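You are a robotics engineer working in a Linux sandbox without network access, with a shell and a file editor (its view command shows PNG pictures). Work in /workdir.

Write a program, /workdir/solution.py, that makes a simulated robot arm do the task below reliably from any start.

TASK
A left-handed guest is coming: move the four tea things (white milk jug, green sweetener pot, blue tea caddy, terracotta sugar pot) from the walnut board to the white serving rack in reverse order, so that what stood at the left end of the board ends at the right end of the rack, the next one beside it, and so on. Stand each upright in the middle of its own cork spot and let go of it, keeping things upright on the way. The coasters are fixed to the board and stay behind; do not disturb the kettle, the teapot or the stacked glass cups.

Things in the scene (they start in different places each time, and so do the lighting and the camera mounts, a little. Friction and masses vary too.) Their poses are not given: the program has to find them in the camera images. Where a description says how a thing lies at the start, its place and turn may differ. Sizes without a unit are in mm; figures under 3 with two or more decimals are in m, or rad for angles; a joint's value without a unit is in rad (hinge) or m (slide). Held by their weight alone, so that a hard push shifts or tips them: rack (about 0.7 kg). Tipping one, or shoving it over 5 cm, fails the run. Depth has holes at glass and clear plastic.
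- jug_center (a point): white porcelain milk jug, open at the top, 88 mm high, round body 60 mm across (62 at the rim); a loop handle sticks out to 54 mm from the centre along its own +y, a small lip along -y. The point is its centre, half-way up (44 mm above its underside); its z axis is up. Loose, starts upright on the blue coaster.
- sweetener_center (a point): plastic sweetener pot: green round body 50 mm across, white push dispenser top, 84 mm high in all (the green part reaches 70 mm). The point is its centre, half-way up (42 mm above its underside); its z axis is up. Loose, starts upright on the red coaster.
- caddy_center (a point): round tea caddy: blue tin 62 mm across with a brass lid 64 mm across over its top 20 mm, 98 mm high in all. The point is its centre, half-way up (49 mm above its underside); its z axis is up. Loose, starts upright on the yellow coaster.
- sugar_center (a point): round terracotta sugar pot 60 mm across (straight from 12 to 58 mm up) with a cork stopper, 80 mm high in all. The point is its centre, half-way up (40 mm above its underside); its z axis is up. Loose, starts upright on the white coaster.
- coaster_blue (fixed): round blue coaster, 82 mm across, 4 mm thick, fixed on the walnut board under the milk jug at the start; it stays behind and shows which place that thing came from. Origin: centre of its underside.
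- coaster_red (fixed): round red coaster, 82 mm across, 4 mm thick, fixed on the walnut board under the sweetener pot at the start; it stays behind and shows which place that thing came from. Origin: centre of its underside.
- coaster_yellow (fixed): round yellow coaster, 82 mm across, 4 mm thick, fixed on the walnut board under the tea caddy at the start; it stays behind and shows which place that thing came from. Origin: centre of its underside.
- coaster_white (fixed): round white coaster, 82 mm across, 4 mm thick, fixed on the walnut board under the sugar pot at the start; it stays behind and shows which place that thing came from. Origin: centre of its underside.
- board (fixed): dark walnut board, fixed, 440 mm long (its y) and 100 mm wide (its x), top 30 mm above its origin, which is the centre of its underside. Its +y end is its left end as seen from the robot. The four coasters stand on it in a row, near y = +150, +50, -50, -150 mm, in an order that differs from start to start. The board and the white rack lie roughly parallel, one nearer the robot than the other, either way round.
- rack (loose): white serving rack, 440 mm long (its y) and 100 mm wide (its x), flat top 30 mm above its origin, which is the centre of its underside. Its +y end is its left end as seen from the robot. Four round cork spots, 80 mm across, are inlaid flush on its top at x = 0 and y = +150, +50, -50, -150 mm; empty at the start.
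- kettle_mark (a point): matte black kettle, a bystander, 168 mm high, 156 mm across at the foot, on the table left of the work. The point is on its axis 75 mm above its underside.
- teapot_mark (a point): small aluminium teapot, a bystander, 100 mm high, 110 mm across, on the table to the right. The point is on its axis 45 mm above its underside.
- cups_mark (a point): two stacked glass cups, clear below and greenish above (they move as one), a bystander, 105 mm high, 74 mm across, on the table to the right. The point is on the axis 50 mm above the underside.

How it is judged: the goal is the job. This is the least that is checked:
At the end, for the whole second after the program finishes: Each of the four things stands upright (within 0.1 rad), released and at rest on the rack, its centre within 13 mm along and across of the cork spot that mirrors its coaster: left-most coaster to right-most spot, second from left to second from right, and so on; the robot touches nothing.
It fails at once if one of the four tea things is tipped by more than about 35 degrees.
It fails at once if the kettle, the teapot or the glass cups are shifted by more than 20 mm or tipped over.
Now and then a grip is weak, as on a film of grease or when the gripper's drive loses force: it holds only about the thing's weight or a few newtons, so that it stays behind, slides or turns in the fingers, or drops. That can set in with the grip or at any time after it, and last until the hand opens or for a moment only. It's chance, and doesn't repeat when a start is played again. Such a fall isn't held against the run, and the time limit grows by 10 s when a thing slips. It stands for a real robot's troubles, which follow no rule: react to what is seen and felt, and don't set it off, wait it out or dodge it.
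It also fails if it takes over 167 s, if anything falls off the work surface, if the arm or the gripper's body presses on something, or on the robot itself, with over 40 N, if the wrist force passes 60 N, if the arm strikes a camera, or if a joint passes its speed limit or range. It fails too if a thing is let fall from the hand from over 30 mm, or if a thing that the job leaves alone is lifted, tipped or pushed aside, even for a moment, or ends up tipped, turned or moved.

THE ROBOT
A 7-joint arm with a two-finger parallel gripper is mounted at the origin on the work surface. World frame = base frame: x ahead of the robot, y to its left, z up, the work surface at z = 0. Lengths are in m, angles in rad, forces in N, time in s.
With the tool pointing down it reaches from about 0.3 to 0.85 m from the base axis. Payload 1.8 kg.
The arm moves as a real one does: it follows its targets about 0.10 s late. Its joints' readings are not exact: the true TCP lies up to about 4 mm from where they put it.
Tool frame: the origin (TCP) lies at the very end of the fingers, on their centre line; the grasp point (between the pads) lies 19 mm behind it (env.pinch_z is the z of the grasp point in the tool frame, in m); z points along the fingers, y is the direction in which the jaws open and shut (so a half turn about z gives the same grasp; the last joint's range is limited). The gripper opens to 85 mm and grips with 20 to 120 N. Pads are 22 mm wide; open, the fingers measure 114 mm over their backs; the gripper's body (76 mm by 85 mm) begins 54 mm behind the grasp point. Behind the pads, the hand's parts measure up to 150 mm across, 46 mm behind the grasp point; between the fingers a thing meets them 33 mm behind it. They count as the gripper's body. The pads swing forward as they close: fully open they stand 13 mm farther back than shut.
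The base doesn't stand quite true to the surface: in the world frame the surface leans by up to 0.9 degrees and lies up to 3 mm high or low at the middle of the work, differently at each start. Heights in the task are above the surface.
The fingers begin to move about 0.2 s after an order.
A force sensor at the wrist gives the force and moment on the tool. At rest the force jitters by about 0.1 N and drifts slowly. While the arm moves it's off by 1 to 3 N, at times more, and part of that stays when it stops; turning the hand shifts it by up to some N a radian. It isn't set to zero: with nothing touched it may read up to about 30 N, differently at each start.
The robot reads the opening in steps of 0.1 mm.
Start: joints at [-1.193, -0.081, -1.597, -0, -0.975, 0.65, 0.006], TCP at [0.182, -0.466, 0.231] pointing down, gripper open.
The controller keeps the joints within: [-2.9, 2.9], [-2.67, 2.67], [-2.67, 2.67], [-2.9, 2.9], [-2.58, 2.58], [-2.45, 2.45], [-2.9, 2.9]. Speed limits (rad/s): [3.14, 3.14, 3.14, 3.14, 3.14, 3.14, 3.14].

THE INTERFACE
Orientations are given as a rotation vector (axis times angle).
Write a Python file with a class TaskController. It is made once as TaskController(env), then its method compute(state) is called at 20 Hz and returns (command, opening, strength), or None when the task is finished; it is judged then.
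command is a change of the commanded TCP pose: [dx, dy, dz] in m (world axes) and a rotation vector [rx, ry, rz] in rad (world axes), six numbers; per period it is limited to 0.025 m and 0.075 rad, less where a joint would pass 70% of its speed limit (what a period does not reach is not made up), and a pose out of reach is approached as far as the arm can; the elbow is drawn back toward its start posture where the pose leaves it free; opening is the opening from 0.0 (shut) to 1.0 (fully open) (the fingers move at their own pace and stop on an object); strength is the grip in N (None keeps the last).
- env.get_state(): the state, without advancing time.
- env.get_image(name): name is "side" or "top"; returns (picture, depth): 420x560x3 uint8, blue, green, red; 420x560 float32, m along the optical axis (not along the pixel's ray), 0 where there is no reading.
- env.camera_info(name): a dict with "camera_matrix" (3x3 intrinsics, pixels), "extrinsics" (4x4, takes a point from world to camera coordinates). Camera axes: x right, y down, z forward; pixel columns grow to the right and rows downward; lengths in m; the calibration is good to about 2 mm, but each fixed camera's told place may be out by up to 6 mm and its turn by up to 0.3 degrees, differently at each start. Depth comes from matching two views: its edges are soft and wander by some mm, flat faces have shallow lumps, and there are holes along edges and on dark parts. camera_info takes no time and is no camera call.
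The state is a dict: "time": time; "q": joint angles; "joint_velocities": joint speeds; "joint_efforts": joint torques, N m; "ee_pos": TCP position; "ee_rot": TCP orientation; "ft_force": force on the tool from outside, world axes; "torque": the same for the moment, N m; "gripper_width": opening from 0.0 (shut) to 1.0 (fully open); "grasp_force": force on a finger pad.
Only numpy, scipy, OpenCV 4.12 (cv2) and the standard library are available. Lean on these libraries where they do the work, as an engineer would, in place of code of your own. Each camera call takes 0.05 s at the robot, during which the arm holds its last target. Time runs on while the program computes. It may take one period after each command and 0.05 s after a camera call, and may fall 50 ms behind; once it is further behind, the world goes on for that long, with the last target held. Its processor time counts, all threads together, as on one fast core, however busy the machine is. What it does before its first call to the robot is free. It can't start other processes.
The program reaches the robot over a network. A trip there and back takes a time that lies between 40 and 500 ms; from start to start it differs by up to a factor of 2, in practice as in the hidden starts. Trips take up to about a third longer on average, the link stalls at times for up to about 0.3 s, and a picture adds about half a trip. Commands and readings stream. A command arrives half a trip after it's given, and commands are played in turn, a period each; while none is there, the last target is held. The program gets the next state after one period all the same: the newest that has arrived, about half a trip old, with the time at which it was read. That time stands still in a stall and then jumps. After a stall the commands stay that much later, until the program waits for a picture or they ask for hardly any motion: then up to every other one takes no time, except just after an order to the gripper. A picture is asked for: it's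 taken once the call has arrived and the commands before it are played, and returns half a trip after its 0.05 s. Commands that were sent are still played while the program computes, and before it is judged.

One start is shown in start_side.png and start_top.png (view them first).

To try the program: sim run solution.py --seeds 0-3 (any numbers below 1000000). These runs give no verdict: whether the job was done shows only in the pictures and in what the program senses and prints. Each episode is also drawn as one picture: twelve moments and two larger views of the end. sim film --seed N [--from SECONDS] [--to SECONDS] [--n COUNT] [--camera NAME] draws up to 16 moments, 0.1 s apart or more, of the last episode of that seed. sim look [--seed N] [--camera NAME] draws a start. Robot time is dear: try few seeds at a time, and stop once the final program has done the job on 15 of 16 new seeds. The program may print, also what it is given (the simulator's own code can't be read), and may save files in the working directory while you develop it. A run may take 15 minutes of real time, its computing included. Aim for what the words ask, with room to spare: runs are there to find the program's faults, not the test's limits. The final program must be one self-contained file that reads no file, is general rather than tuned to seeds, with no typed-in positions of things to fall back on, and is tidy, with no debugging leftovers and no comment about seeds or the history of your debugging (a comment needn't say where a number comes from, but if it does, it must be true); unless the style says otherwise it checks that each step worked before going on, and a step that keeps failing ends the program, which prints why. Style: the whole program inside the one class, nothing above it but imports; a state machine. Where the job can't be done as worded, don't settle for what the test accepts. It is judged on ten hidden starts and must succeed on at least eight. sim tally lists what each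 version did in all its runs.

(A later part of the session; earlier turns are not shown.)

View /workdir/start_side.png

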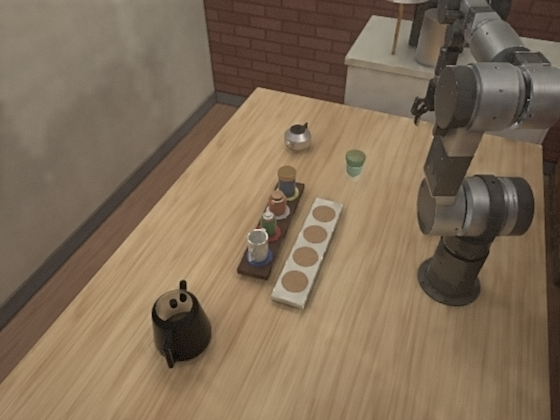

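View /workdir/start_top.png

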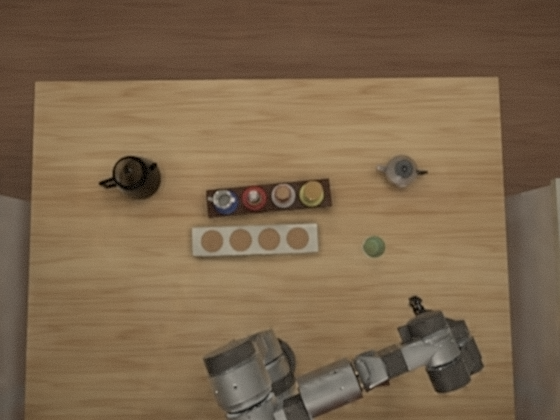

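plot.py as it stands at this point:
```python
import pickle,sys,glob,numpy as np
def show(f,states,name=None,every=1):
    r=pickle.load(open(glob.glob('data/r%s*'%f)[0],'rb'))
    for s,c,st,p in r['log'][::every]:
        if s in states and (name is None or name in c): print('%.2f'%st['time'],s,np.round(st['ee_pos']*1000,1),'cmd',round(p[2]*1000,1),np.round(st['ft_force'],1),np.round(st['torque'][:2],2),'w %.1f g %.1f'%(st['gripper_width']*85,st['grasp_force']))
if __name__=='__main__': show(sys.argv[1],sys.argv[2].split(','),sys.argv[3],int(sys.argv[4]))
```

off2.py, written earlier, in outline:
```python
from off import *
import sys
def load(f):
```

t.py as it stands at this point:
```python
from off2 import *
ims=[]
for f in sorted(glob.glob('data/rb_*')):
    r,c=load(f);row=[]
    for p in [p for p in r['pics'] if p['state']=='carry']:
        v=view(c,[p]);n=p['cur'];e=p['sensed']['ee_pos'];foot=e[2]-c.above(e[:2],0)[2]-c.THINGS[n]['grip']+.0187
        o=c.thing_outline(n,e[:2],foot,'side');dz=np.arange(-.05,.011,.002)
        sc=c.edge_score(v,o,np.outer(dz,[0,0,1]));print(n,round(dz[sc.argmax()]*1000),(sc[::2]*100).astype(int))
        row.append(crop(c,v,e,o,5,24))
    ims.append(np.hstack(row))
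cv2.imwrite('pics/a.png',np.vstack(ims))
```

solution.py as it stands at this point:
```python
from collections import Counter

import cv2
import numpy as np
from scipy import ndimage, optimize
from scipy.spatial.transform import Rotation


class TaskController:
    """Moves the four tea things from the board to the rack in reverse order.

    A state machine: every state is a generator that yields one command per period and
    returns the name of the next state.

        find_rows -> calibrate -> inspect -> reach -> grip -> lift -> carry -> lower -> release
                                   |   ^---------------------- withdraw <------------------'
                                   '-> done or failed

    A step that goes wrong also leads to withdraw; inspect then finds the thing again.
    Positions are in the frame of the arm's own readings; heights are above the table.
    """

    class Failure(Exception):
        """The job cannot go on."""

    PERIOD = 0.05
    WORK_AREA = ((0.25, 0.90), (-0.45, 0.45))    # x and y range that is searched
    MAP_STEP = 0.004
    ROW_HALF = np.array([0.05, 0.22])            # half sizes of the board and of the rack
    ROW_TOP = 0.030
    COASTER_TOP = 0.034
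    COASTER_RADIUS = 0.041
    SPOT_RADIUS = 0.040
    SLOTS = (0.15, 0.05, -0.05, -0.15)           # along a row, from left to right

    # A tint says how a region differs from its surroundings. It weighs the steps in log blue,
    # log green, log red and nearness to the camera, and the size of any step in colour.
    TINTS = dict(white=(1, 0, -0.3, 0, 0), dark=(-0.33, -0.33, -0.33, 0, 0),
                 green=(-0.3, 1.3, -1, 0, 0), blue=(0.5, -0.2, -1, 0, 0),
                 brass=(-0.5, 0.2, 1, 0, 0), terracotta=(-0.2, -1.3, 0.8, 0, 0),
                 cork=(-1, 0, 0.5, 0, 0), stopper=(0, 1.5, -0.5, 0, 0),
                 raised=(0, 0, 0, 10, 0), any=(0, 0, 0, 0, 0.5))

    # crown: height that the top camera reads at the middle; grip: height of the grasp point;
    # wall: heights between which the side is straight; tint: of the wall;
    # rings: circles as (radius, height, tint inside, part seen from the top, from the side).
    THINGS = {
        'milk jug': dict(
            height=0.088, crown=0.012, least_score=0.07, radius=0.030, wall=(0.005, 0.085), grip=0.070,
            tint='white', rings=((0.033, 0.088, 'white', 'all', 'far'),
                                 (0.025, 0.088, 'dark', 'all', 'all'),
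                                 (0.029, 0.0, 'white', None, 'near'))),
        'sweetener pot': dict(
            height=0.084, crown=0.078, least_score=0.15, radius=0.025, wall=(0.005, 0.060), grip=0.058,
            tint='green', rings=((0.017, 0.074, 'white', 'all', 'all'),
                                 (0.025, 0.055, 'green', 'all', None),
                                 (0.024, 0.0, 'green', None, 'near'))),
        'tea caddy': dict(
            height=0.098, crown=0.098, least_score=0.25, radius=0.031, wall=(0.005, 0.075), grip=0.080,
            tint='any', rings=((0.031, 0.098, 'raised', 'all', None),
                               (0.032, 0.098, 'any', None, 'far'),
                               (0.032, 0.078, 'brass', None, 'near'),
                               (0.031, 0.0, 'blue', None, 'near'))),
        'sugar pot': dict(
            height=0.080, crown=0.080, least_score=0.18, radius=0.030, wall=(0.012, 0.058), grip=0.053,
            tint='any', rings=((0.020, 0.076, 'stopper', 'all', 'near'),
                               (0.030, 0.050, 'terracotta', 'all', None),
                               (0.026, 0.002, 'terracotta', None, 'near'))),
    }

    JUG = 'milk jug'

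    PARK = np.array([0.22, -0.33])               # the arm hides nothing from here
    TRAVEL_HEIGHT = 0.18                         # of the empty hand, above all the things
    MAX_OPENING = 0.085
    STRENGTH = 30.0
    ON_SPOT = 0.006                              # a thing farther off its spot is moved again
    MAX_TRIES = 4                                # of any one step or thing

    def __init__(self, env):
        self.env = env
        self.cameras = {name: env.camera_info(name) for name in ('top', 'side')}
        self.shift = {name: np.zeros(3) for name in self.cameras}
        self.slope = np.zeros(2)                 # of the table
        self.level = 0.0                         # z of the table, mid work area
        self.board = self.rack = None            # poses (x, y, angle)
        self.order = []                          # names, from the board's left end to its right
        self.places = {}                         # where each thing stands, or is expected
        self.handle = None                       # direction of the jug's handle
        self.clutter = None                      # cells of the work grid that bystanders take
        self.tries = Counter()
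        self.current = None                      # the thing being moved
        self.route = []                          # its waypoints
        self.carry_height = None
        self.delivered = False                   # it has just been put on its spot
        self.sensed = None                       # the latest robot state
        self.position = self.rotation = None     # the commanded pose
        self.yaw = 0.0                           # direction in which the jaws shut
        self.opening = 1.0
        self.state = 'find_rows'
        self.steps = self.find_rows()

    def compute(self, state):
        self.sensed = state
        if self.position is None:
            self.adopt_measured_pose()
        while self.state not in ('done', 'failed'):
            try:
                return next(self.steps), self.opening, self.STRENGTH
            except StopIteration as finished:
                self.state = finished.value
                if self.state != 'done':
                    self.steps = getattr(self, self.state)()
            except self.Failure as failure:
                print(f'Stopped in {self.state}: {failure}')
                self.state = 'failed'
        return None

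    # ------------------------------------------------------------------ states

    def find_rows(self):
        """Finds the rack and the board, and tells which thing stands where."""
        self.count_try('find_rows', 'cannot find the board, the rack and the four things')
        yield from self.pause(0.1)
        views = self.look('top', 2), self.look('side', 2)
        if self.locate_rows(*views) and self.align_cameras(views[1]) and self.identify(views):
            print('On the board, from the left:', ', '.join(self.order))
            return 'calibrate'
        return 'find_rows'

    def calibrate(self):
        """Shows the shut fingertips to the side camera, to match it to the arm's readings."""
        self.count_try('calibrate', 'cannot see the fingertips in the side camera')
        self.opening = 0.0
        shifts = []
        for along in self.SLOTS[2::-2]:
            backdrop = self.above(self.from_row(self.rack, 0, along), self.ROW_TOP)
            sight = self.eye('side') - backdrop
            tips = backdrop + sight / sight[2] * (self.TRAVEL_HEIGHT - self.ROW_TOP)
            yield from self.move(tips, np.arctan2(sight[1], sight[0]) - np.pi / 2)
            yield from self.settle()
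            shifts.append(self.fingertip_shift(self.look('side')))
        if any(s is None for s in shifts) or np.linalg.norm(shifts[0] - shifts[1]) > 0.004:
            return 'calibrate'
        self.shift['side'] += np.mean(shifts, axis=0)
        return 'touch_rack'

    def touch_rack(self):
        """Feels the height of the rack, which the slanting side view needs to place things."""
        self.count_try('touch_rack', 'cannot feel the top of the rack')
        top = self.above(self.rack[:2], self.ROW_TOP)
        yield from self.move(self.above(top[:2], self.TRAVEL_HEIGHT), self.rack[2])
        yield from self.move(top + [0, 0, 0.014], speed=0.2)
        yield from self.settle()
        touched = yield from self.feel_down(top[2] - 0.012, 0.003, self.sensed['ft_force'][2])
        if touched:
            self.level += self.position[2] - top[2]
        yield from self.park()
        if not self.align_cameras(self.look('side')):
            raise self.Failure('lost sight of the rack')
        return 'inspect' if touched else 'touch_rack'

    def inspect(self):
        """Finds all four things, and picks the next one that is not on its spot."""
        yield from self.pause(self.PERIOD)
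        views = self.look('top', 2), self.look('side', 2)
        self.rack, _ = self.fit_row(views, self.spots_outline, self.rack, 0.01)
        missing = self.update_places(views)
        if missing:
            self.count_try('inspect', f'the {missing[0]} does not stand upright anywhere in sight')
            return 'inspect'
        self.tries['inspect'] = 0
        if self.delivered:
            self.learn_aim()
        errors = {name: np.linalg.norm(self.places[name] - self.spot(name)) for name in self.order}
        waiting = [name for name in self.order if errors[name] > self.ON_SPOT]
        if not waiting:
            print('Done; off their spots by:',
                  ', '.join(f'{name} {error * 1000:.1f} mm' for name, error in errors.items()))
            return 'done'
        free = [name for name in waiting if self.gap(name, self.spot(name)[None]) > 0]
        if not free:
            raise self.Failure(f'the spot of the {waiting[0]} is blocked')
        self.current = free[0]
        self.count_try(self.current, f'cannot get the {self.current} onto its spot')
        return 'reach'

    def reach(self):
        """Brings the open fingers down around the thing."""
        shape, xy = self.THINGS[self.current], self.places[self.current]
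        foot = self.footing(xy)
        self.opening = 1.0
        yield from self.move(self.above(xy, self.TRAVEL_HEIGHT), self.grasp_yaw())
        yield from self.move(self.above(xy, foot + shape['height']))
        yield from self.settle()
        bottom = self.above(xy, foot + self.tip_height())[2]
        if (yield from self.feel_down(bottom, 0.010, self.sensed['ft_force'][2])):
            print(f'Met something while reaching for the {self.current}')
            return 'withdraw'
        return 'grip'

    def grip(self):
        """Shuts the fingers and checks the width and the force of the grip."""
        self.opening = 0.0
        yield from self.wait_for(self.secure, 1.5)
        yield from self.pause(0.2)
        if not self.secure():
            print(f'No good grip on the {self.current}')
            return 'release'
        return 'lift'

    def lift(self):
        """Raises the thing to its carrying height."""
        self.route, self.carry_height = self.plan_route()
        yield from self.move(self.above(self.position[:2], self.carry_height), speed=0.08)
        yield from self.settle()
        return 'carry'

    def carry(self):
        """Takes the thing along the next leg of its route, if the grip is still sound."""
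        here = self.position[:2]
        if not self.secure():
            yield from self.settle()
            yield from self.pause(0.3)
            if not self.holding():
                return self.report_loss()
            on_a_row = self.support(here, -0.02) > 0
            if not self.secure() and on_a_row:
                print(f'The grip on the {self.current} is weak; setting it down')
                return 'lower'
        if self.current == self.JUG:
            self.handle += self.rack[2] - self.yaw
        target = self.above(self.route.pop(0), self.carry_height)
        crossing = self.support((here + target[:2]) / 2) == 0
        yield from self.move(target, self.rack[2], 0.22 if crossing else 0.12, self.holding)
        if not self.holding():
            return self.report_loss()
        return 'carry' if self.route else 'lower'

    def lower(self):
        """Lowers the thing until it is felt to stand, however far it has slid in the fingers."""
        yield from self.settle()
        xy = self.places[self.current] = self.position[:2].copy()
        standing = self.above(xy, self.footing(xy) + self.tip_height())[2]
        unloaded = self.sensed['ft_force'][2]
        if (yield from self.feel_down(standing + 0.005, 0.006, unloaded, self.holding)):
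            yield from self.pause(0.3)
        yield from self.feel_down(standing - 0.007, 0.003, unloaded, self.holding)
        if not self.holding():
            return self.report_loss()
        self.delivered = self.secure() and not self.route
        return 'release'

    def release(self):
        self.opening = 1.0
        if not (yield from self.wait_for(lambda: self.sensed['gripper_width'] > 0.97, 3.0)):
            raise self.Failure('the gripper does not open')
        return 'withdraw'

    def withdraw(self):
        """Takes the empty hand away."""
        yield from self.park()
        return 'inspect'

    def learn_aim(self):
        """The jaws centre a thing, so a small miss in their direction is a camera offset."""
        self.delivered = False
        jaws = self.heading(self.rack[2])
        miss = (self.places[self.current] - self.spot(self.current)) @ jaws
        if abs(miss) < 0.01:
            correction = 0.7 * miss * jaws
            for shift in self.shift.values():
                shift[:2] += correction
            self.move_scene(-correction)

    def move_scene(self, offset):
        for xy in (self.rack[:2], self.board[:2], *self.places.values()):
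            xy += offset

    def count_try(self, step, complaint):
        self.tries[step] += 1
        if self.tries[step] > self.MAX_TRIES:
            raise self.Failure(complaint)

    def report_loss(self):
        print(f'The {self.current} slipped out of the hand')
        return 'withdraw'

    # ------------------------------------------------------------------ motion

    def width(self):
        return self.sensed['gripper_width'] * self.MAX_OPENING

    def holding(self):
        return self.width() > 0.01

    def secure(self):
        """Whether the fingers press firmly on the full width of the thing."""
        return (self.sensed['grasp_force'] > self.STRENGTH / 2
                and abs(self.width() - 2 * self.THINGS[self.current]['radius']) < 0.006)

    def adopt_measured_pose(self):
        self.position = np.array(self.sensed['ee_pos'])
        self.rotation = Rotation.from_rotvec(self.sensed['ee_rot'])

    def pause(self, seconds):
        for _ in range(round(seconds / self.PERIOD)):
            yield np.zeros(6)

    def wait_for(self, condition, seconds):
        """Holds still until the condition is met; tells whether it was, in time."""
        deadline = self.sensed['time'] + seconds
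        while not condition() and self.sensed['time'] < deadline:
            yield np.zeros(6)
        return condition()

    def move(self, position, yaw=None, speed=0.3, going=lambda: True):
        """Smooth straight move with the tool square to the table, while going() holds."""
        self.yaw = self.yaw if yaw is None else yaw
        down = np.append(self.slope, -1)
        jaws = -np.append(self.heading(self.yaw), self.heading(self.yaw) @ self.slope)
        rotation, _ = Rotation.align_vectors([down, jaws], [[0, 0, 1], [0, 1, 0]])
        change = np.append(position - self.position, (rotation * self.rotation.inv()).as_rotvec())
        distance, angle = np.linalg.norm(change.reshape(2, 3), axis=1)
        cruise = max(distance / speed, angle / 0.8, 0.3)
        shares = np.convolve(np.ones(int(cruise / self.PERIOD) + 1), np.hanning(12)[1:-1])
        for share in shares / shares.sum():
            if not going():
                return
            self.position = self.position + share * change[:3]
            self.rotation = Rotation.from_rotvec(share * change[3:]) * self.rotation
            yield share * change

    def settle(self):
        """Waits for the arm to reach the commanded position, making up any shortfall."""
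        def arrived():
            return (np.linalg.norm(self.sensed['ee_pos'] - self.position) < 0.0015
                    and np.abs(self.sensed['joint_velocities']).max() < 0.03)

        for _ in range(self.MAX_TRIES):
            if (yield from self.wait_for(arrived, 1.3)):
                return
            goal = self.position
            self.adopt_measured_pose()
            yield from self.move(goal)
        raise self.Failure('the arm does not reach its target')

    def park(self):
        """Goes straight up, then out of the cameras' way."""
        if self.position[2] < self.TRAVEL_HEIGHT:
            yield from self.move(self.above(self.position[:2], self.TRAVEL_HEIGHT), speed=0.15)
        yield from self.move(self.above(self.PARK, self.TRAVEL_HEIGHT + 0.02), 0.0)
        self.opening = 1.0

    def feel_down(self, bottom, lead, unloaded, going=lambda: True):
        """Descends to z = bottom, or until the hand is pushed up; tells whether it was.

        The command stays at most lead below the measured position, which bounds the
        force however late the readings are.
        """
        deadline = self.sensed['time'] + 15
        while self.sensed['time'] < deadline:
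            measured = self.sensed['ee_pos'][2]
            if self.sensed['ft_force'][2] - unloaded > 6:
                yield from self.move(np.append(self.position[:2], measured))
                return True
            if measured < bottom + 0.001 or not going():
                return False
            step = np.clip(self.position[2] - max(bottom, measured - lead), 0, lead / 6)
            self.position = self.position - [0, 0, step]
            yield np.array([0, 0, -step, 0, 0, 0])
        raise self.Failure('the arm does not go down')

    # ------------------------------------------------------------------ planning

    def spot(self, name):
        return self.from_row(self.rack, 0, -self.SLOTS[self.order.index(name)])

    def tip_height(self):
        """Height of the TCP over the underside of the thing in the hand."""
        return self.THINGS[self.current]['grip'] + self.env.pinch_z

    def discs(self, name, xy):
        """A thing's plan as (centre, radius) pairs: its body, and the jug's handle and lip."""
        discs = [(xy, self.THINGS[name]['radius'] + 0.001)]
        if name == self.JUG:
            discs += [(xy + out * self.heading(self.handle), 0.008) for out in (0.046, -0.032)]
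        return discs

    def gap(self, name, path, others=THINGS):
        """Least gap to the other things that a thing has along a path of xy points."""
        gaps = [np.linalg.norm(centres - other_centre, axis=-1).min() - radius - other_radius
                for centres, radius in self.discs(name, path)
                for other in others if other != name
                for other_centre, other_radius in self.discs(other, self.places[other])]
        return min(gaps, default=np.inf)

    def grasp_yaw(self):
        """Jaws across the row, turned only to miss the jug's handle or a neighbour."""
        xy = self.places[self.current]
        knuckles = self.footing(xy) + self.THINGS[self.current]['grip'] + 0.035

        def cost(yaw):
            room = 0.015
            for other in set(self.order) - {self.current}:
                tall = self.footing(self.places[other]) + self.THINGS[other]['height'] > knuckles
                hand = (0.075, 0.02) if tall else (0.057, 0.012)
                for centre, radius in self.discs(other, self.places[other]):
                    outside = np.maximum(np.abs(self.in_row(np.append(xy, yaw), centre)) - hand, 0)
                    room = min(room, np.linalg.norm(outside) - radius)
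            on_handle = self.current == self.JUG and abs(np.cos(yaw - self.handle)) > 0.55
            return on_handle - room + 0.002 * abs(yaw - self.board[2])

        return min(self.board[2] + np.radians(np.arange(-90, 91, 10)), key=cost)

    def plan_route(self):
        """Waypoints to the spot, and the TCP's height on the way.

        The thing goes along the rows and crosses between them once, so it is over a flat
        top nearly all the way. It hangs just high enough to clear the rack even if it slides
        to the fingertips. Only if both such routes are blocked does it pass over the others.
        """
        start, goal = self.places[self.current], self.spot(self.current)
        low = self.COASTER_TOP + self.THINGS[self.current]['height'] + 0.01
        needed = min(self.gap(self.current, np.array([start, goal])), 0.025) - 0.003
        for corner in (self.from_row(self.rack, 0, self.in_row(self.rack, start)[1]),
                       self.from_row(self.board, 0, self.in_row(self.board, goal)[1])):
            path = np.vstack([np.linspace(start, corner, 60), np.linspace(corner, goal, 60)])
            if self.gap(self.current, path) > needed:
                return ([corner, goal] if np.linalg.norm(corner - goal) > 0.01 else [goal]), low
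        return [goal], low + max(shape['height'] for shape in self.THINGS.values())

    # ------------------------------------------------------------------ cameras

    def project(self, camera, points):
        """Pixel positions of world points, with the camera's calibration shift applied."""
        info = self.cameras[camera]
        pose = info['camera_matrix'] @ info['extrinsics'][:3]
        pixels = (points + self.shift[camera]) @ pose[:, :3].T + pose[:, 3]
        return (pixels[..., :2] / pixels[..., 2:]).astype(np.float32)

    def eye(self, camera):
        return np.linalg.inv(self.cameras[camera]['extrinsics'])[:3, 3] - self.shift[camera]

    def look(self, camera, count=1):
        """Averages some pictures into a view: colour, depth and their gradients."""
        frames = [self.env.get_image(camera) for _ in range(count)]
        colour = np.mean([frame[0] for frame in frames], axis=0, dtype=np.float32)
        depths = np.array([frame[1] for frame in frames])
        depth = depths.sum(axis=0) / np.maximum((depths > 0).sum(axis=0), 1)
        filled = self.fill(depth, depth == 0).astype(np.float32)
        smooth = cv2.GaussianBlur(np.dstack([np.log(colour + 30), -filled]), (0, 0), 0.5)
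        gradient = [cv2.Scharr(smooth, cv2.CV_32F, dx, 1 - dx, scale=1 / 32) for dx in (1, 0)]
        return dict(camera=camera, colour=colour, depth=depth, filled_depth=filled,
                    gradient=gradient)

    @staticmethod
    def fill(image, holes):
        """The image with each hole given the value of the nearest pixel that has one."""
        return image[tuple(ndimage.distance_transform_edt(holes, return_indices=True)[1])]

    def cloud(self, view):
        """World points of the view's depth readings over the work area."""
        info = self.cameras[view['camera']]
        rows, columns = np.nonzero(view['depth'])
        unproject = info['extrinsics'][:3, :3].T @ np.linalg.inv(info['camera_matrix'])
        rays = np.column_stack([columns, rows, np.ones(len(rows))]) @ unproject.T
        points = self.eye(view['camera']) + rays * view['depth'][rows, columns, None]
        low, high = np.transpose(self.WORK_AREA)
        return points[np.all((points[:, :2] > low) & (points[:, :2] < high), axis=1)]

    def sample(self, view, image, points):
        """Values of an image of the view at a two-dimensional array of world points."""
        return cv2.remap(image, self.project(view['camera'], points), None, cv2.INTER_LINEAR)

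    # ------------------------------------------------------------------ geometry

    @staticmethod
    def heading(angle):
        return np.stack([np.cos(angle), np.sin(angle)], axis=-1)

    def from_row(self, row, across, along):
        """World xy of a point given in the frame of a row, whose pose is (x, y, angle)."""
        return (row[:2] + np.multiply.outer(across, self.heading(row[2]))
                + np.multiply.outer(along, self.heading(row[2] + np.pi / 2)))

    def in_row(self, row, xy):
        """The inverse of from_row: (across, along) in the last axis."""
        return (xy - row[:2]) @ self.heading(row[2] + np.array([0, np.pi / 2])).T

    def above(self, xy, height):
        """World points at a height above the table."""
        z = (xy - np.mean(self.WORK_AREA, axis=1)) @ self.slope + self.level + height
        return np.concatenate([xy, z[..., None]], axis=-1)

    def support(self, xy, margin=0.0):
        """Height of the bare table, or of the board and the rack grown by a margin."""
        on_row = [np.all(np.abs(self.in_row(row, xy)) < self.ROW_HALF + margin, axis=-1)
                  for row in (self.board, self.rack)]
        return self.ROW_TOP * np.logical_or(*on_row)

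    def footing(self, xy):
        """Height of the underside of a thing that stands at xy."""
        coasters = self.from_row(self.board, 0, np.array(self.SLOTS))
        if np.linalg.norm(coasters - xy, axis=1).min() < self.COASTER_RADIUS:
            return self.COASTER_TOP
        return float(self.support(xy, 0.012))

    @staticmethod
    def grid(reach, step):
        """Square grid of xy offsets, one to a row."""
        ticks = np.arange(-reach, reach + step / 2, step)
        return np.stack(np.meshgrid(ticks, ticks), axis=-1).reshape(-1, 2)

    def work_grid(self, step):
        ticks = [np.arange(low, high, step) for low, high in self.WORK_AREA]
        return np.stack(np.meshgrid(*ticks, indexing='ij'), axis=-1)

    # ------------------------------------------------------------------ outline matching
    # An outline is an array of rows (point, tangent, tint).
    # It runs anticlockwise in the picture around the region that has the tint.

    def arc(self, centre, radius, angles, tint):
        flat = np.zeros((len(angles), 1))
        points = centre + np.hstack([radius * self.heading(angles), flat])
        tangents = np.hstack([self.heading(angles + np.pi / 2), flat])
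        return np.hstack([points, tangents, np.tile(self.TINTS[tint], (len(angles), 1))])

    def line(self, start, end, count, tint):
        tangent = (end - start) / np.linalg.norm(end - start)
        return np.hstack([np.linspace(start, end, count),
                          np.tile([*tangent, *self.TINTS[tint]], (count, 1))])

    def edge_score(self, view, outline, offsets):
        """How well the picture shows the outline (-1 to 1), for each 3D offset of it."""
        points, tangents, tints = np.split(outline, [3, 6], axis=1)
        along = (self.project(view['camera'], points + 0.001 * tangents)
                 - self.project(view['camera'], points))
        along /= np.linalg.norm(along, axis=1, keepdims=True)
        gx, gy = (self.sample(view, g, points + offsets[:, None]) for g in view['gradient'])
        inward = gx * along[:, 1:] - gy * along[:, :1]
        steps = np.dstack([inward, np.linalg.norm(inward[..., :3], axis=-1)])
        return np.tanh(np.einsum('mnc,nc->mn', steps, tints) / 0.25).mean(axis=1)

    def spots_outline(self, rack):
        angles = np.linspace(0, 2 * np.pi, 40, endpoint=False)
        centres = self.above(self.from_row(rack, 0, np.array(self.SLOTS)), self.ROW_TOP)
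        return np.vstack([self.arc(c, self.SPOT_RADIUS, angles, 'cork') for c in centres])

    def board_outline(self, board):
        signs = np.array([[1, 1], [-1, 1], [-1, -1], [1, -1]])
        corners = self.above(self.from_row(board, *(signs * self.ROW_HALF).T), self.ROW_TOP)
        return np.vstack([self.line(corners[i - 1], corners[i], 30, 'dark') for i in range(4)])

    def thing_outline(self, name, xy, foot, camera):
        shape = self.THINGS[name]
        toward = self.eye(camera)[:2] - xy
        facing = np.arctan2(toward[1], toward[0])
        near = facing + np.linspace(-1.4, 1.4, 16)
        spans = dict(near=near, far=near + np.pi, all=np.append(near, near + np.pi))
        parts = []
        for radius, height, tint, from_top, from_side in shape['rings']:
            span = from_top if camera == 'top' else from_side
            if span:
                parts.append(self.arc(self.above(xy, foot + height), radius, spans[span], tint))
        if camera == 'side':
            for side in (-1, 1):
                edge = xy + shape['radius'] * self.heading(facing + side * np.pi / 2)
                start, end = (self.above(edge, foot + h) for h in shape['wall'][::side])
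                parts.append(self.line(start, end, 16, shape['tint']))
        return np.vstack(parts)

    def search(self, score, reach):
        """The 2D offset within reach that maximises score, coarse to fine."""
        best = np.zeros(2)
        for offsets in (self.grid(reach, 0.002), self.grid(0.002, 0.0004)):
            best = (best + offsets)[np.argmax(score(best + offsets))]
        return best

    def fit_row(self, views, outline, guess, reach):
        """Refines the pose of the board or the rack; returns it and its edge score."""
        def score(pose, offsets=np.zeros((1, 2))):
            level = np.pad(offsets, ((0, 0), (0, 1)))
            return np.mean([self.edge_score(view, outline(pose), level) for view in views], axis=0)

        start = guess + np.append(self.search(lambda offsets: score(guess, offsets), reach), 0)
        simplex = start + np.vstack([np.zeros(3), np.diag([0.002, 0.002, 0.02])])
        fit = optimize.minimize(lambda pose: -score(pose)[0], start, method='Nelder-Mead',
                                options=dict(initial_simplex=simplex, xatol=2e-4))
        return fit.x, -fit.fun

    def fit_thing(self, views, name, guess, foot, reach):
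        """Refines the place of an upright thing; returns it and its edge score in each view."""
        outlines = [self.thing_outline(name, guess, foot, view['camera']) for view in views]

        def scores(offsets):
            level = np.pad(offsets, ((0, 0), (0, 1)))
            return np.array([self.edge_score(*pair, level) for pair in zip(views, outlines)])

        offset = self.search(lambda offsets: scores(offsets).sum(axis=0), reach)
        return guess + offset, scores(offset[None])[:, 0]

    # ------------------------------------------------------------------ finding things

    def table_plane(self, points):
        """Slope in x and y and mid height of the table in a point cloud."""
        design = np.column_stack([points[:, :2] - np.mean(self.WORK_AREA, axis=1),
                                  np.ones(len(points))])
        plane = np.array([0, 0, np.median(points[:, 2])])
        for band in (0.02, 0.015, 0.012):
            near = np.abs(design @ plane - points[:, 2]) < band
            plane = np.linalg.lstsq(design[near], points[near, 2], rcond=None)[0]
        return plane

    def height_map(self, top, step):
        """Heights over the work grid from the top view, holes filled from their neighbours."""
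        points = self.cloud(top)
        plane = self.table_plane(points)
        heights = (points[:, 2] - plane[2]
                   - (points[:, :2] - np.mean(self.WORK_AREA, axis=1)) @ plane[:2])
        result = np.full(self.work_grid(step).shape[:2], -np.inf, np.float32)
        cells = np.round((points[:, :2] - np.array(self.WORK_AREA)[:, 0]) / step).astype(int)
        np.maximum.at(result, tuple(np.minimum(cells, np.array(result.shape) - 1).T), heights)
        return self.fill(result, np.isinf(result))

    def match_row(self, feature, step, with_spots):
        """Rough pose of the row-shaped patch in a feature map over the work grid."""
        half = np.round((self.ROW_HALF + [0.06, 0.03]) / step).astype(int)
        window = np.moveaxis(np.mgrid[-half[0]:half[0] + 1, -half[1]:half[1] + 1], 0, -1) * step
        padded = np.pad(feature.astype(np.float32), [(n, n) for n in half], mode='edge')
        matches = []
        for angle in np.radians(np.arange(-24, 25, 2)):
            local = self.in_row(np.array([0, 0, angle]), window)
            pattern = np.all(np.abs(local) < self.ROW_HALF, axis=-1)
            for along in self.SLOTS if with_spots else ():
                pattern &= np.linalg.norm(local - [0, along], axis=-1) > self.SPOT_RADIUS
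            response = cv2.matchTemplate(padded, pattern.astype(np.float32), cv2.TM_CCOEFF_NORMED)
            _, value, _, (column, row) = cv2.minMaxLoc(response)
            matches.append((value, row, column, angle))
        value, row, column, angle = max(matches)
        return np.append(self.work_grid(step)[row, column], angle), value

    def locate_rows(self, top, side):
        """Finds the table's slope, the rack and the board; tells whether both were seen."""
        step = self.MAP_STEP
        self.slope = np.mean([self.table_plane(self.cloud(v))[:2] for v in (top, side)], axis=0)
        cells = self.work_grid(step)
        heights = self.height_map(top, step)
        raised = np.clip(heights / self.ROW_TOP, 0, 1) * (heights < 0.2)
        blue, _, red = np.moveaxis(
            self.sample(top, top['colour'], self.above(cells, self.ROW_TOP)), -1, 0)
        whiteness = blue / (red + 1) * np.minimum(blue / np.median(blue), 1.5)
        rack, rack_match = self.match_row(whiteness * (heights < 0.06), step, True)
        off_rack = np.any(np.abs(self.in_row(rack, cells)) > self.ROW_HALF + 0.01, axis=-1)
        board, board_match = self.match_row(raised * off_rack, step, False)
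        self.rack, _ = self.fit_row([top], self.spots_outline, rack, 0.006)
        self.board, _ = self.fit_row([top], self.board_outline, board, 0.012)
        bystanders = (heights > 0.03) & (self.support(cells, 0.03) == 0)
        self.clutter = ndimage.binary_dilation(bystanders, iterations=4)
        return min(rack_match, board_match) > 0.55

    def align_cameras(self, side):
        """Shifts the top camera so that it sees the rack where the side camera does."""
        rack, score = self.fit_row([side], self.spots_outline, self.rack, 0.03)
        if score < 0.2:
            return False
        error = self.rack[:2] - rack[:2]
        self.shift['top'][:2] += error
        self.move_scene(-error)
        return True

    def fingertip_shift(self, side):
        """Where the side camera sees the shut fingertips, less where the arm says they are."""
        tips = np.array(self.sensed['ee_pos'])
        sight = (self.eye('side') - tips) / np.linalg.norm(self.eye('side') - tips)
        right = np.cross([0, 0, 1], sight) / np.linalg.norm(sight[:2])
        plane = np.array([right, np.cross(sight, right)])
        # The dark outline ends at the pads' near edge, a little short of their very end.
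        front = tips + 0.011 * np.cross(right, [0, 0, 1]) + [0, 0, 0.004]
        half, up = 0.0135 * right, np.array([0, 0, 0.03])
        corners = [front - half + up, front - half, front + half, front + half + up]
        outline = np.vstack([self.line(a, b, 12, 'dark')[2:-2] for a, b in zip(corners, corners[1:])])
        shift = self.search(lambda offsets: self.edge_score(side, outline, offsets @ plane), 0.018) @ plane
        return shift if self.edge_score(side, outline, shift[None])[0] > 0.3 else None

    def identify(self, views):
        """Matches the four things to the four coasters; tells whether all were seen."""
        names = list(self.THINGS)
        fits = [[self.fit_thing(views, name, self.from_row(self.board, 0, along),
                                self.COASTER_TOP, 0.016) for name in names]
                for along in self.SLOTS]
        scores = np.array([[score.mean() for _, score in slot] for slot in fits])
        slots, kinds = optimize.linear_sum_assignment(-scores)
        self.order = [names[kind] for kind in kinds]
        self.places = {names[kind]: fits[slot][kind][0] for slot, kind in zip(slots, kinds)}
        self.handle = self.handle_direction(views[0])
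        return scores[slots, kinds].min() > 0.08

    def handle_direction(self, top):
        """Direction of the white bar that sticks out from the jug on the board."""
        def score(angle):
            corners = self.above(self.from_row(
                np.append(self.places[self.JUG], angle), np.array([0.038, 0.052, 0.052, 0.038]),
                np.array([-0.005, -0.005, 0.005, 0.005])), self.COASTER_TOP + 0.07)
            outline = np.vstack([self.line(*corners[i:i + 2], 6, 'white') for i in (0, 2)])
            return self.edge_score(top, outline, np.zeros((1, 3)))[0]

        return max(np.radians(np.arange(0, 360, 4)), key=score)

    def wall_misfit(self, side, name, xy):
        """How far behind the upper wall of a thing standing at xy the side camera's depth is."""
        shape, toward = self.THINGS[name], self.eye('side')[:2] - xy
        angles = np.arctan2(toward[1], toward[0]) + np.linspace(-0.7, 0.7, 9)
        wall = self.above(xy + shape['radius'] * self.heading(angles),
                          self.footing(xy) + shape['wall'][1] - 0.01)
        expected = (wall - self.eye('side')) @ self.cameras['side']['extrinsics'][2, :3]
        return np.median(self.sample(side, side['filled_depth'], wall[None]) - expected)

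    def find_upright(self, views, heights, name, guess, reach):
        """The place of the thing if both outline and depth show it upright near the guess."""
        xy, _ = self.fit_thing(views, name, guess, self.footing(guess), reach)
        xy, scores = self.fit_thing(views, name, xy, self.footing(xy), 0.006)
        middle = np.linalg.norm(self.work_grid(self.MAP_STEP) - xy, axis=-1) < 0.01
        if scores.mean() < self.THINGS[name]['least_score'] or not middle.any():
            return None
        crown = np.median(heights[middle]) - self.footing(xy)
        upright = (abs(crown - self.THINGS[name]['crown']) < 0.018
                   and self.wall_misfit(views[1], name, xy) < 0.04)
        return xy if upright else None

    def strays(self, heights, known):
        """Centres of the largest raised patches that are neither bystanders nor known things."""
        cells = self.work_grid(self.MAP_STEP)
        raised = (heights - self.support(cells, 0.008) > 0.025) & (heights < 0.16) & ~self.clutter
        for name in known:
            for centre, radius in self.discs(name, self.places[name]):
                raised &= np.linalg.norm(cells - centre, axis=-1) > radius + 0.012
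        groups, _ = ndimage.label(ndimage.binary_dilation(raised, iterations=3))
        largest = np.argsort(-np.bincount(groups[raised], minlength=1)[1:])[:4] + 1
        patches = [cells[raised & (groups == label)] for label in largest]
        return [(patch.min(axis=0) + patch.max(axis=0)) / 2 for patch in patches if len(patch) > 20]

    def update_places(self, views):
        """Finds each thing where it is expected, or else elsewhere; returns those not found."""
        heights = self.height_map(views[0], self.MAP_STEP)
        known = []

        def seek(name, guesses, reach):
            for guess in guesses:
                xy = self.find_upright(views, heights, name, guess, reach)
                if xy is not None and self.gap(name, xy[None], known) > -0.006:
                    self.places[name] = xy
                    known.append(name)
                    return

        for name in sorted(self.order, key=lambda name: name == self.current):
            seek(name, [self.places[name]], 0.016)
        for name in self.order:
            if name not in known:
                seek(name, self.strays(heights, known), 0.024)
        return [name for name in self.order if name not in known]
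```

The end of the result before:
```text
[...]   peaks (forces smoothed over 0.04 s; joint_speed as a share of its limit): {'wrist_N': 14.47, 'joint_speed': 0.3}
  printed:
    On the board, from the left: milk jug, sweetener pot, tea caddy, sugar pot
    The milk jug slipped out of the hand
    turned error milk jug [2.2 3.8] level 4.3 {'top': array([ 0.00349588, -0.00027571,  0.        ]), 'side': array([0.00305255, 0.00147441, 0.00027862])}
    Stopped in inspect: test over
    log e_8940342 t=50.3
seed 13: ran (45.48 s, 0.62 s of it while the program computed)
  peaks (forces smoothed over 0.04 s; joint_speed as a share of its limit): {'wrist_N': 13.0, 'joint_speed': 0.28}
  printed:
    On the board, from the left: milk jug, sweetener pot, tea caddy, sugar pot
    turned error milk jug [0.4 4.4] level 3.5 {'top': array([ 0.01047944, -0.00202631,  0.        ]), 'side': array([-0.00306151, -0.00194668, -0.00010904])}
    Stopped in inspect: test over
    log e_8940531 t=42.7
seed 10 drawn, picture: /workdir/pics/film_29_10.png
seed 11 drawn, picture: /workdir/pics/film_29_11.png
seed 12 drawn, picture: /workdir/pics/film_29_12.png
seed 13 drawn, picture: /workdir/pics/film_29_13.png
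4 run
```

```bash
cd /workdir; python3 plot.py e_8940342 grip,lift,carry jug 1 | head -90 | awk 'NR>8'; cat > t.py <<'E'
from off2 import *
ims=[]
for f,by in (('8940442',8),('8940391',7.3),('8940342',4),('8940531',3)):
    r,c=load('data/re_%s.pkl'%f);row=[]
    for p in [p for p in r['pics'] if p['state']=='calibrate'][:2]:
        v=view(c,[p]);outs=[];es=c.edge_score
        c.edge_score=lambda v,o,x:(outs.append(o),es(v,o,x))[1]
        sh=c.fingertip_shift(v);del c.edge_score;print(f,(sh*1000).round(1),(p['sensed']['ee_pos']*1000).round())
        o=outs[0].copy();o[:,:3]+=sh;o[:,2]-=.004;row.append(crop(c,v,p['sensed']['ee_pos'],o,16,13))
    ims.append(np.vstack(row))
cv2.imwrite('pics/a.png',np.hstack(ims))
E
python3 t.py
```

View /workdir/pics/a.png

```text
23.28 grip [434.1 147.3  86.7] cmd 87.0 [ 2.4  9.1 -2.3] [-0.32  0.19] w 77.3 g 0.0
23.32 grip [434.  147.3  86.6] cmd 87.0 [ 2.3  8.9 -2.4] [-0.33  0.2 ] w 72.9 g 0.0
23.38 grip [434.6 147.4  86.8] cmd 87.0 [ 3.6  8.8 -1.4] [-0.4  -0.01] w 64.8 g 0.4
23.43 grip [435.5 147.6  87.7] cmd 87.0 [ 2.9  9.1 -2.6] [-0.4   0.17] w 60.8 g 32.9
23.48 grip [435.7 147.8  87.4] cmd 87.0 [3.6 8.8 2.7] [-0.43  0.16] w 60.8 g 33.2
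23.53 grip [435.6 147.8  87.4] cmd 87.0 [3.5 8.8 1. ] [-0.36  0.04] w 60.8 g 33.2
23.58 grip [435.7 147.8  87.4] cmd 87.0 [ 3.5  9.3 -1. ] [-0.32  0.16] w 60.8 g 31.8
23.63 lift [434.7 147.5  86.7] cmd 87.1 [ 2.8  9.  -1.5] [-0.38  0.13] w 59.4 g 25.2
23.68 lift [434.6 147.5  86.6] cmd 87.3 [ 2.8  9.4 -4.6] [-0.35  0.23] w 59.3 g 24.9
23.73 lift [434.6 147.5  86.6] cmd 88.0 [ 2.9  9.3 -4.1] [-0.38  0.21] w 59.5 g 17.1
23.78 lift [434.6 147.5  86.6] cmd 89.3 [ 2.8  9.4 -4. ] [-0.36  0.23] w 59.5 g 14.8
23.83 lift [434.6 147.5  86.6] cmd 91.2 [ 2.8  9.4 -3.9] [-0.36  0.24] w 59.5 g 14.6
23.88 lift [434.6 147.5  86.6] cmd 93.9 [ 2.8  9.5 -3.8] [-0.37  0.23] w 59.5 g 14.5
23.93 lift [434.6 147.5  86.6] cmd 97.1 [ 2.8  9.4 -3.7] [-0.35  0.23] w 59.5 g 14.5
23.98 lift [434.6 147.5  86.6] cmd 100.7 [ 2.7  9.5 -3.7] [-0.37  0.22] w 59.5 g 14.5
24.02 lift [434.5 147.5  86.6] cmd 104.5 [ 3.2  9.7 -3.9] [-0.32  0.16] w 59.5 g 14.5
24.07 lift [433.9 147.2  86.8] cmd 108.4 [ 3.5 10.  -4.3] [-0.31  0.16] w 59.5 g 14.5
24.13 lift [432.  146.6  88. ] cmd 112.3 [ 2.5  9.8 -4.4] [-0.35  0.19] w 59.5 g 14.3
24.18 lift [430.7 146.1  90.7] cmd 116.2 [ 1.8  9.  -4.3] [-0.35  0.23] w 59.5 g 13.7
24.23 lift [431.1 146.2  95. ] cmd 120.1 [ 1.4  9.1 -4. ] [-0.36  0.25] w 59.5 g 12.8
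24.27 lift [432.2 146.6  99.3] cmd 123.7 [ 2.2  8.9 -3.3] [-0.36  0.22] w 59.5 g 11.7
24.33 lift [433.7 147.1 105.4] cmd 126.9 [ 2.8  8.7 -2.7] [-0.34  0.22] w 59.5 g 10.4
24.38 lift [434.3 147.3 110.1] cmd 129.5 [ 2.2  8.8 -3.1] [-0.34  0.24] w 59.5 g 9.5
24.43 lift [434.3 147.4 114.3] cmd 131.5 [ 2.4  9.1 -3.3] [-0.33  0.23] w 59.3 g 13.5
24.48 lift [434.6 147.4 118.3] cmd 132.7 [ 3.   9.  -2.2] [-0.35  0.17] w 57.0 g 0.1
24.52 lift [435.  147.5 121.8] cmd 133.4 [ 2.8  9.3 -2. ] [-0.35  0.16] w 50.7 g 0.0
24.57 lift [435.  147.6 125.6] cmd 133.7 [ 2.4  9.5 -1.8] [-0.35  0.19] w 43.1 g 0.0
24.63 lift [435.  147.5 129. ] cmd 133.7 [ 2.7  9.3 -1.6] [-0.36  0.2 ] w 34.0 g 0.0
24.68 lift [434.9 147.5 130.9] cmd 133.7 [ 2.9  9.2 -1.3] [-0.37  0.19] w 27.5 g 0.0
24.73 lift [434.9 147.5 132.7] cmd 133.7 [ 2.9  9.4 -1.4] [-0.34  0.19] w 18.1 g 0.0
24.78 carry [434.8 147.4 133.5] cmd 133.7 [ 2.6  9.7 -1.7] [-0.35  0.2 ] w 10.1 g 0.0
24.83 carry [434.5 147.4 133.7] cmd 133.7 [ 2.5  9.6 -2. ] [-0.36  0.2 ] w 2.0 g 0.0
24.87 carry [434.4 147.3 133.6] cmd 133.7 [ 2.4  9.4 -1.9] [-0.36  0.2 ] w 0.2 g 0.0
24.93 carry [434.2 147.2 133.5] cmd 133.7 [ 2.7  9.3 -2.4] [-0.35  0.21] w 0.0 g 0.0
24.98 carry [434.2 147.3 133.6] cmd 133.7 [ 2.6  9.5 -2.3] [-0.34  0.18] w 0.0 g 0.0
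25.03 carry [434.3 147.3 133.6] cmd 133.7 [ 2.8  9.3 -2.3] [-0.34  0.2 ] w 0.0 g 0.0
34.02 grip [430.9 147.1  87.9] cmd 87.0 [ 3.   9.1 -2.2] [-0.33  0.17] w 85.0 g 0.0
34.08 grip [430.5 146.9  86.8] cmd 87.0 [ 2.7  9.2 -2.6] [-0.34  0.17] w 85.0 g 0.0
34.12 grip [430.1 146.8  86.4] cmd 87.0 [ 2.3  9.1 -2.5] [-0.36  0.22] w 85.0 g 0.0
34.17 grip [430.6 146.9  86.7] cmd 87.0 [ 2.6  9.2 -2.2] [-0.35  0.17] w 85.0 g 0.0
34.23 grip [430.7 146.9  86.8] cmd 87.0 [ 2.7  9.2 -2. ] [-0.34  0.18] w 85.0 g 0.0
34.27 grip [430.3 146.9  86.6] cmd 87.0 [ 2.5  9.2 -2.4] [-0.35  0.19] w 85.0 g 0.0
34.32 grip [430.3 146.8  86.5] cmd 87.0 [ 2.1  9.2 -2.4] [-0.35  0.19] w 85.0 g 0.0
34.38 grip [430.7 146.9  86.8] cmd 87.0 [ 2.6  9.2 -2.2] [-0.34  0.18] w 82.6 g 0.0
34.42 grip [430.6 147.   86.8] cmd 87.0 [ 2.3  9.  -2.1] [-0.34  0.18] w 77.3 g 0.0
34.48 grip [430.5 146.9  86.6] cmd 87.0 [ 2.4  8.9 -2.4] [-0.33  0.19] w 69.5 g 0.0
34.52 grip [430.7 146.9  86.7] cmd 87.0 [ 2.   8.6 -0.6] [-0.38 -0.08] w 63.6 g 1.3
34.58 grip [431.5 147.1  87.4] cmd 87.0 [ 2.6  8.7 -3.1] [-0.39  0.22] w 59.1 g 33.4
34.62 grip [431.7 147.2  87.2] cmd 87.0 [ 3.8  9.1 -0.9] [-0.35  0.18] w 59.1 g 33.5
34.67 grip [431.5 147.2  87.2] cmd 87.0 [ 2.9  9.4 -1.7] [-0.32  0.11] w 59.1 g 33.5
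34.73 grip [431.5 147.2  87.1] cmd 87.0 [3.  9.1 0.8] [-0.38  0.19] w 59.1 g 33.7
34.77 lift [431.5 147.2  87.1] cmd 87.0 [3.4 8.9 0.7] [-0.37  0.18] w 59.1 g 33.7
34.83 lift [431.5 147.2  87.1] cmd 87.3 [3.3 9.2 0.9] [-0.32  0.19] w 59.1 g 33.7
34.88 lift [431.5 147.2  87.1] cmd 88.0 [3.2 8.9 0.5] [-0.39  0.18] w 59.1 g 33.7
34.93 lift [431.5 147.2  87.1] cmd 89.2 [3.  9.2 0.9] [-0.32  0.19] w 59.1 g 33.7
34.98 lift [431.5 147.2  87.1] cmd 91.2 [3.2 9.  0.7] [-0.36  0.17] w 59.1 g 33.7
35.03 lift [431.5 147.2  87.1] cmd 93.8 [3.3 9.1 0.9] [-0.35  0.18] w 59.1 g 33.7
35.08 lift [431.5 147.2  87.1] cmd 97.0 [3.2 8.9 0.7] [-0.36  0.19] w 59.1 g 33.7
35.12 lift [431.5 147.2  87.1] cmd 100.7 [3.2 8.9 0.6] [-0.35  0.17] w 59.1 g 33.7
35.17 lift [431.5 147.2  87.1] cmd 104.5 [3.1 9.1 0.6] [-0.35  0.16] w 59.1 g 33.7
35.23 lift [431.  147.   87.2] cmd 108.4 [ 3.8  9.2 -3.5] [-0.29 -0.02] w 59.1 g 33.5
35.28 lift [428.2 146.1  87.5] cmd 112.3 [ 1.9  8.5 -5.9] [-0.32  0.17] w 59.1 g 33.4
35.33 lift [425.9 145.3  89.1] cmd 116.2 [ 1.3  8.6 -6. ] [-0.39  0.35] w 59.1 g 33.3
35.38 lift [425.8 145.2  93. ] cmd 120.0 [ 1.5  8.4 -5.7] [-0.38  0.3 ] w 59.1 g 33.3
35.43 lift [428.4 146.2  99.4] cmd 123.6 [ 2.9  9.3 -4.3] [-0.31  0.17] w 59.1 g 33.3
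35.48 lift [430.1 146.7 104.1] cmd 126.9 [ 3.5  9.7 -4.2] [-0.33  0.12] w 59.1 g 33.4
35.52 lift [430.8 146.9 108.3] cmd 129.5 [ 3.1  9.9 -4. ] [-0.33  0.14] w 59.1 g 33.4
35.58 lift [430.7 147.  113.5] cmd 131.5 [ 2.6  9.9 -4.6] [-0.34  0.19] w 59.1 g 33.4
35.63 lift [430.5 146.8 118.1] cmd 132.7 [ 2.4  8.5 -4.7] [-0.33  0.19] w 59.1 g 33.4
35.67 lift [430.5 146.9 121.3] cmd 133.4 [ 2.1  9.  -4.3] [-0.35  0.19] w 59.1 g 33.4
35.73 lift [430.8 146.9 125.5] cmd 133.6 [ 2.5  8.7 -4.4] [-0.35  0.18] w 59.1 g 33.4
35.77 lift [431.  147.  128.1] cmd 133.7 [ 2.6  8.6 -4.6] [-0.32  0.2 ] w 59.1 g 33.4
35.83 lift [431.2 147.1 130.7] cmd 133.7 [ 2.7  8.9 -4.3] [-0.33  0.2 ] w 59.1 g 33.4
35.88 lift [431.2 147.1 132.3] cmd 133.7 [ 2.9  9.2 -4.4] [-0.31  0.18] w 59.1 g 33.4
35.92 carry [431.1 147.  133.1] cmd 133.7 [ 2.5  9.  -4.6] [-0.34  0.19] w 59.1 g 33.4
35.98 carry [430.9 147.  133.5] cmd 133.7 [ 2.5  9.2 -4.7] [-0.34  0.2 ] w 59.1 g 33.4
36.03 carry [430.6 146.9 133.4] cmd 133.7 [ 2.4  9.3 -4.6] [-0.34  0.19] w 59.1 g 33.4
36.08 carry [430.5 146.8 133.4] cmd 133.8 [ 2.3  9.1 -4.5] [-0.34  0.19] w 59.1 g 33.4
36.13 carry [430.5 146.8 133.4] cmd 133.8 [ 2.5  9.3 -4.8] [-0.34  0.2 ] w 59.1 g 33.4
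36.17 carry [430.6 146.9 133.5] cmd 133.9 [ 2.5  9.3 -4.5] [-0.34  0.17] w 59.1 g 33.4
36.23 carry [430.6 146.9 133.8] cmd 134.0 [ 2.4  9.5 -4.8] [-0.36  0.21] w 59.1 g 33.4
36.28 carry [431.4 147.2 135. ] cmd 134.2 [ 1.8  9.3 -4.9] [-0.4   0.29] w 59.1 g 33.4
8940442 [-0.3  2.5 -2.6] [448.  10. 181.]
8940442 [ 0.1  2.3 -1.8] [436. 182. 181.]
8940391 [ 6.5 -4.1  5.9] [468.  68. 181.]
8940391 [ 5.3 -3.1  4. ] [481. 238. 178.]
8940342 [3.5 1.1 0.6] [558. 159. 181.]
8940342 [ 2.6  1.8 -0. ] [572. 329. 178.]
8940531 [-2.9 -2.1  0.3] [609. 199. 180.]
8940531 [-3.2 -1.8 -0.5] [626. 371. 179.]
```

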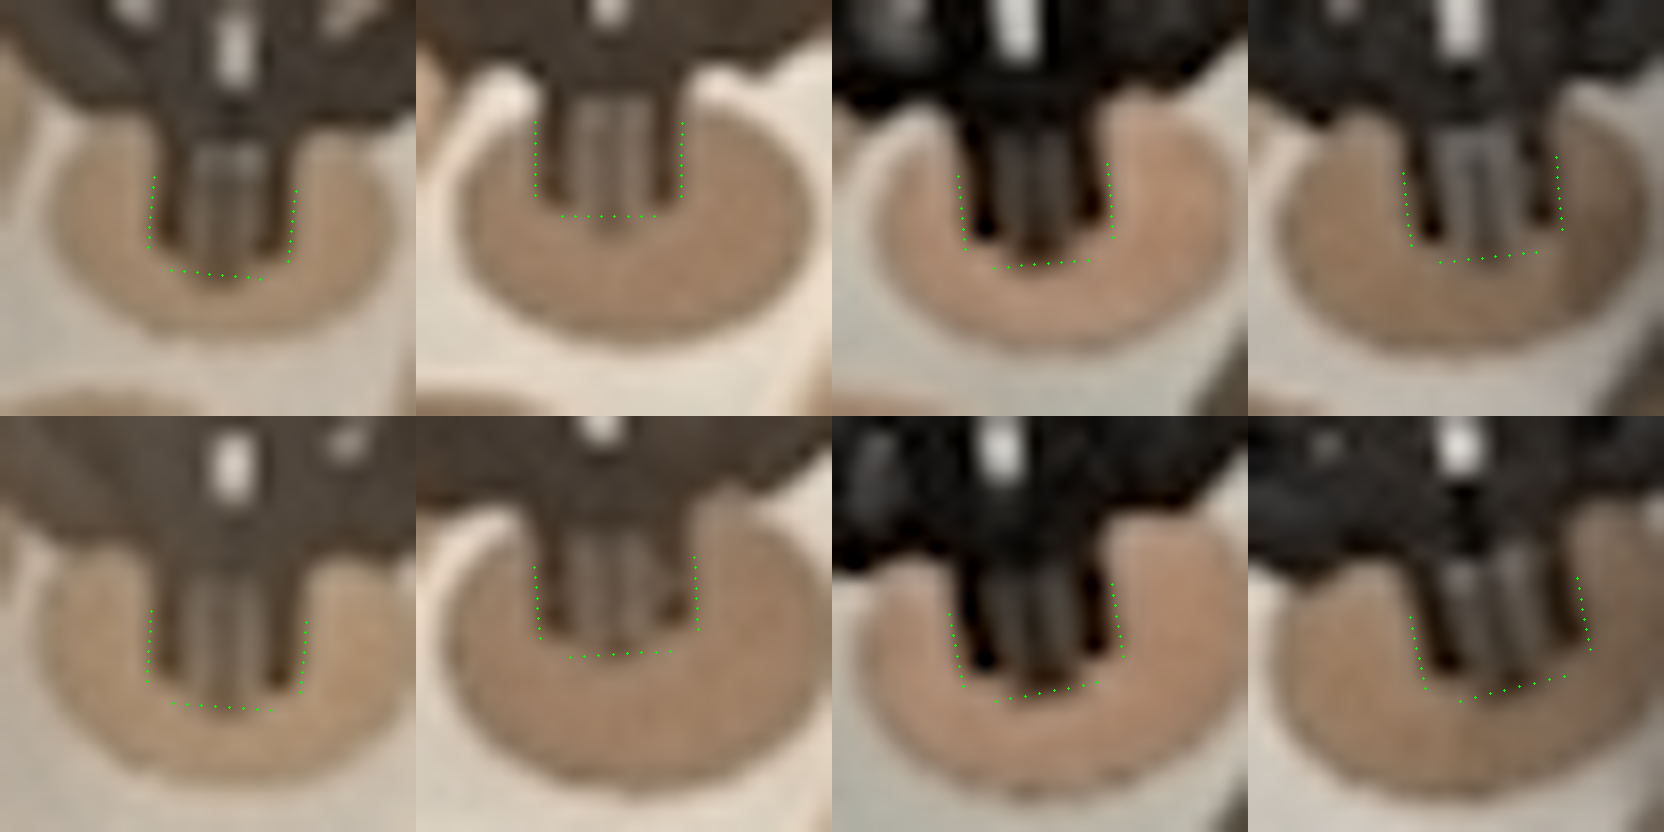

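```bash
cd /workdir; python3 - <<'E'
s=open('solution.py').read()
i=s.index("        # The dark outline ends"); j=s.index("    def identify(")
s=s[:i]+'''        # The grey pads vary with the light; the black backs of the fingers end a little higher.
        ends = tips + 0.011 * np.cross(right, [0, 0, 1]) + [0, 0, 0.011]
        outer, inner, up = 0.0135 * right, 0.008 * right, np.array([0, 0, 0.003])
        edges = ((-outer + 8 * up, -outer + up), (-0.9 * outer, -inner),
                 (inner, 0.9 * outer), (outer + up, outer + 8 * up))
        outline = np.vstack([self.line(ends + a, ends + b, 6, 'dark') for a, b in edges])
        shift = self.search(lambda moves: self.edge_score(side, outline, moves @ plane), 0.02) @ plane
        return shift if self.edge_score(side, outline, shift[None])[0] > 0.25 else None

'''+s[j:]
open('solution.py','w').write(s)
E
cat > t.py <<'E'
from off2 import *
truth={'8940442':8,'8940391':7.3,'8940342':4,'8940531':3}
for f in sorted(glob.glob('data/r[bce]_*')):
    r,c=load(f);out=[]
    ins=[p for p in r['pics'] if p['state']=='inspect'];old=ins[0]['shift']['side']
    for p in [p for p in r['pics'] if p['state']=='calibrate'][:2]:
        v=view(c,[p]);outs=[];es=c.edge_score
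        c.edge_score=lambda v,o,x:(outs.append(es(v,o,x)),outs[-1])[1]
        sh=c.fingertip_shift(v);del c.edge_score
        si=c.eye('side')-p['sensed']['ee_pos'];d=sh-old;g=d-si*d[2]/si[2]
        out.append(((g[:2]*1000).round(1),outs[-1].round(2)))
    print(f,truth.get(f[8:15]),out)
E
python3 t.py
```

```text
data/rb_8257217.pkl None [(array([-2.8,  8.2]), array([0.64])), (array([-2. ,  7.1]), array([0.68]))]
data/rb_8257225.pkl None [(array([-4.7,  8.2]), array([0.77])), (array([-3.8,  6.3]), array([0.82]))]
data/rc_8397776.pkl None [(array([-4. ,  7.5]), array([0.69])), (array([-2.4,  5.2]), array([0.73]))]
data/rc_8397782.pkl None [(array([-5.1,  8.6]), array([0.78])), (array([-4. ,  7.6]), array([0.86]))]
data/rc_8397906.pkl None [(array([-2.9,  7.8]), array([0.83])), (array([-2.2,  5. ]), array([0.84]))]
data/rc_8397991.pkl None [(array([-1.7,  6.3]), array([0.67])), (array([-1.2,  4.9]), array([0.74]))]
data/rc_8464996.pkl None [(array([-2.3,  7. ]), array([0.8])), (array([-1.7,  7.1]), array([0.82]))]
data/rc_8465645.pkl None [(array([-4.1,  6.3]), array([0.87])), (array([-2.7,  4.8]), array([0.92]))]
data/rc_8468921.pkl None [(array([-1.6,  6. ]), array([0.77])), (array([-2.3,  7. ]), array([0.81]))]
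data/rc_8472107.pkl None [(array([-3.8,  8.9]), array([0.62])), (array([-2.9,  5.2]), array([0.68]))]
data/re_8940342.pkl 4 [(array([-1. ,  2.4]), array([0.91])), (array([-2.3,  3.1]), array([0.92]))]
data/re_8940391.pkl 7.3 [(array([-1.3,  5. ]), array([0.65])), (array([-2.6,  5. ]), array([0.62]))]
data/re_8940442.pkl 8 [(array([-1.6,  5.5]), array([0.7])), (array([-0.9,  3.5]), array([0.63]))]
data/re_8940531.pkl 3 [(array([-2.2,  3.7]), array([0.76])), (array([-2.5,  2.5]), array([0.8]))]
```

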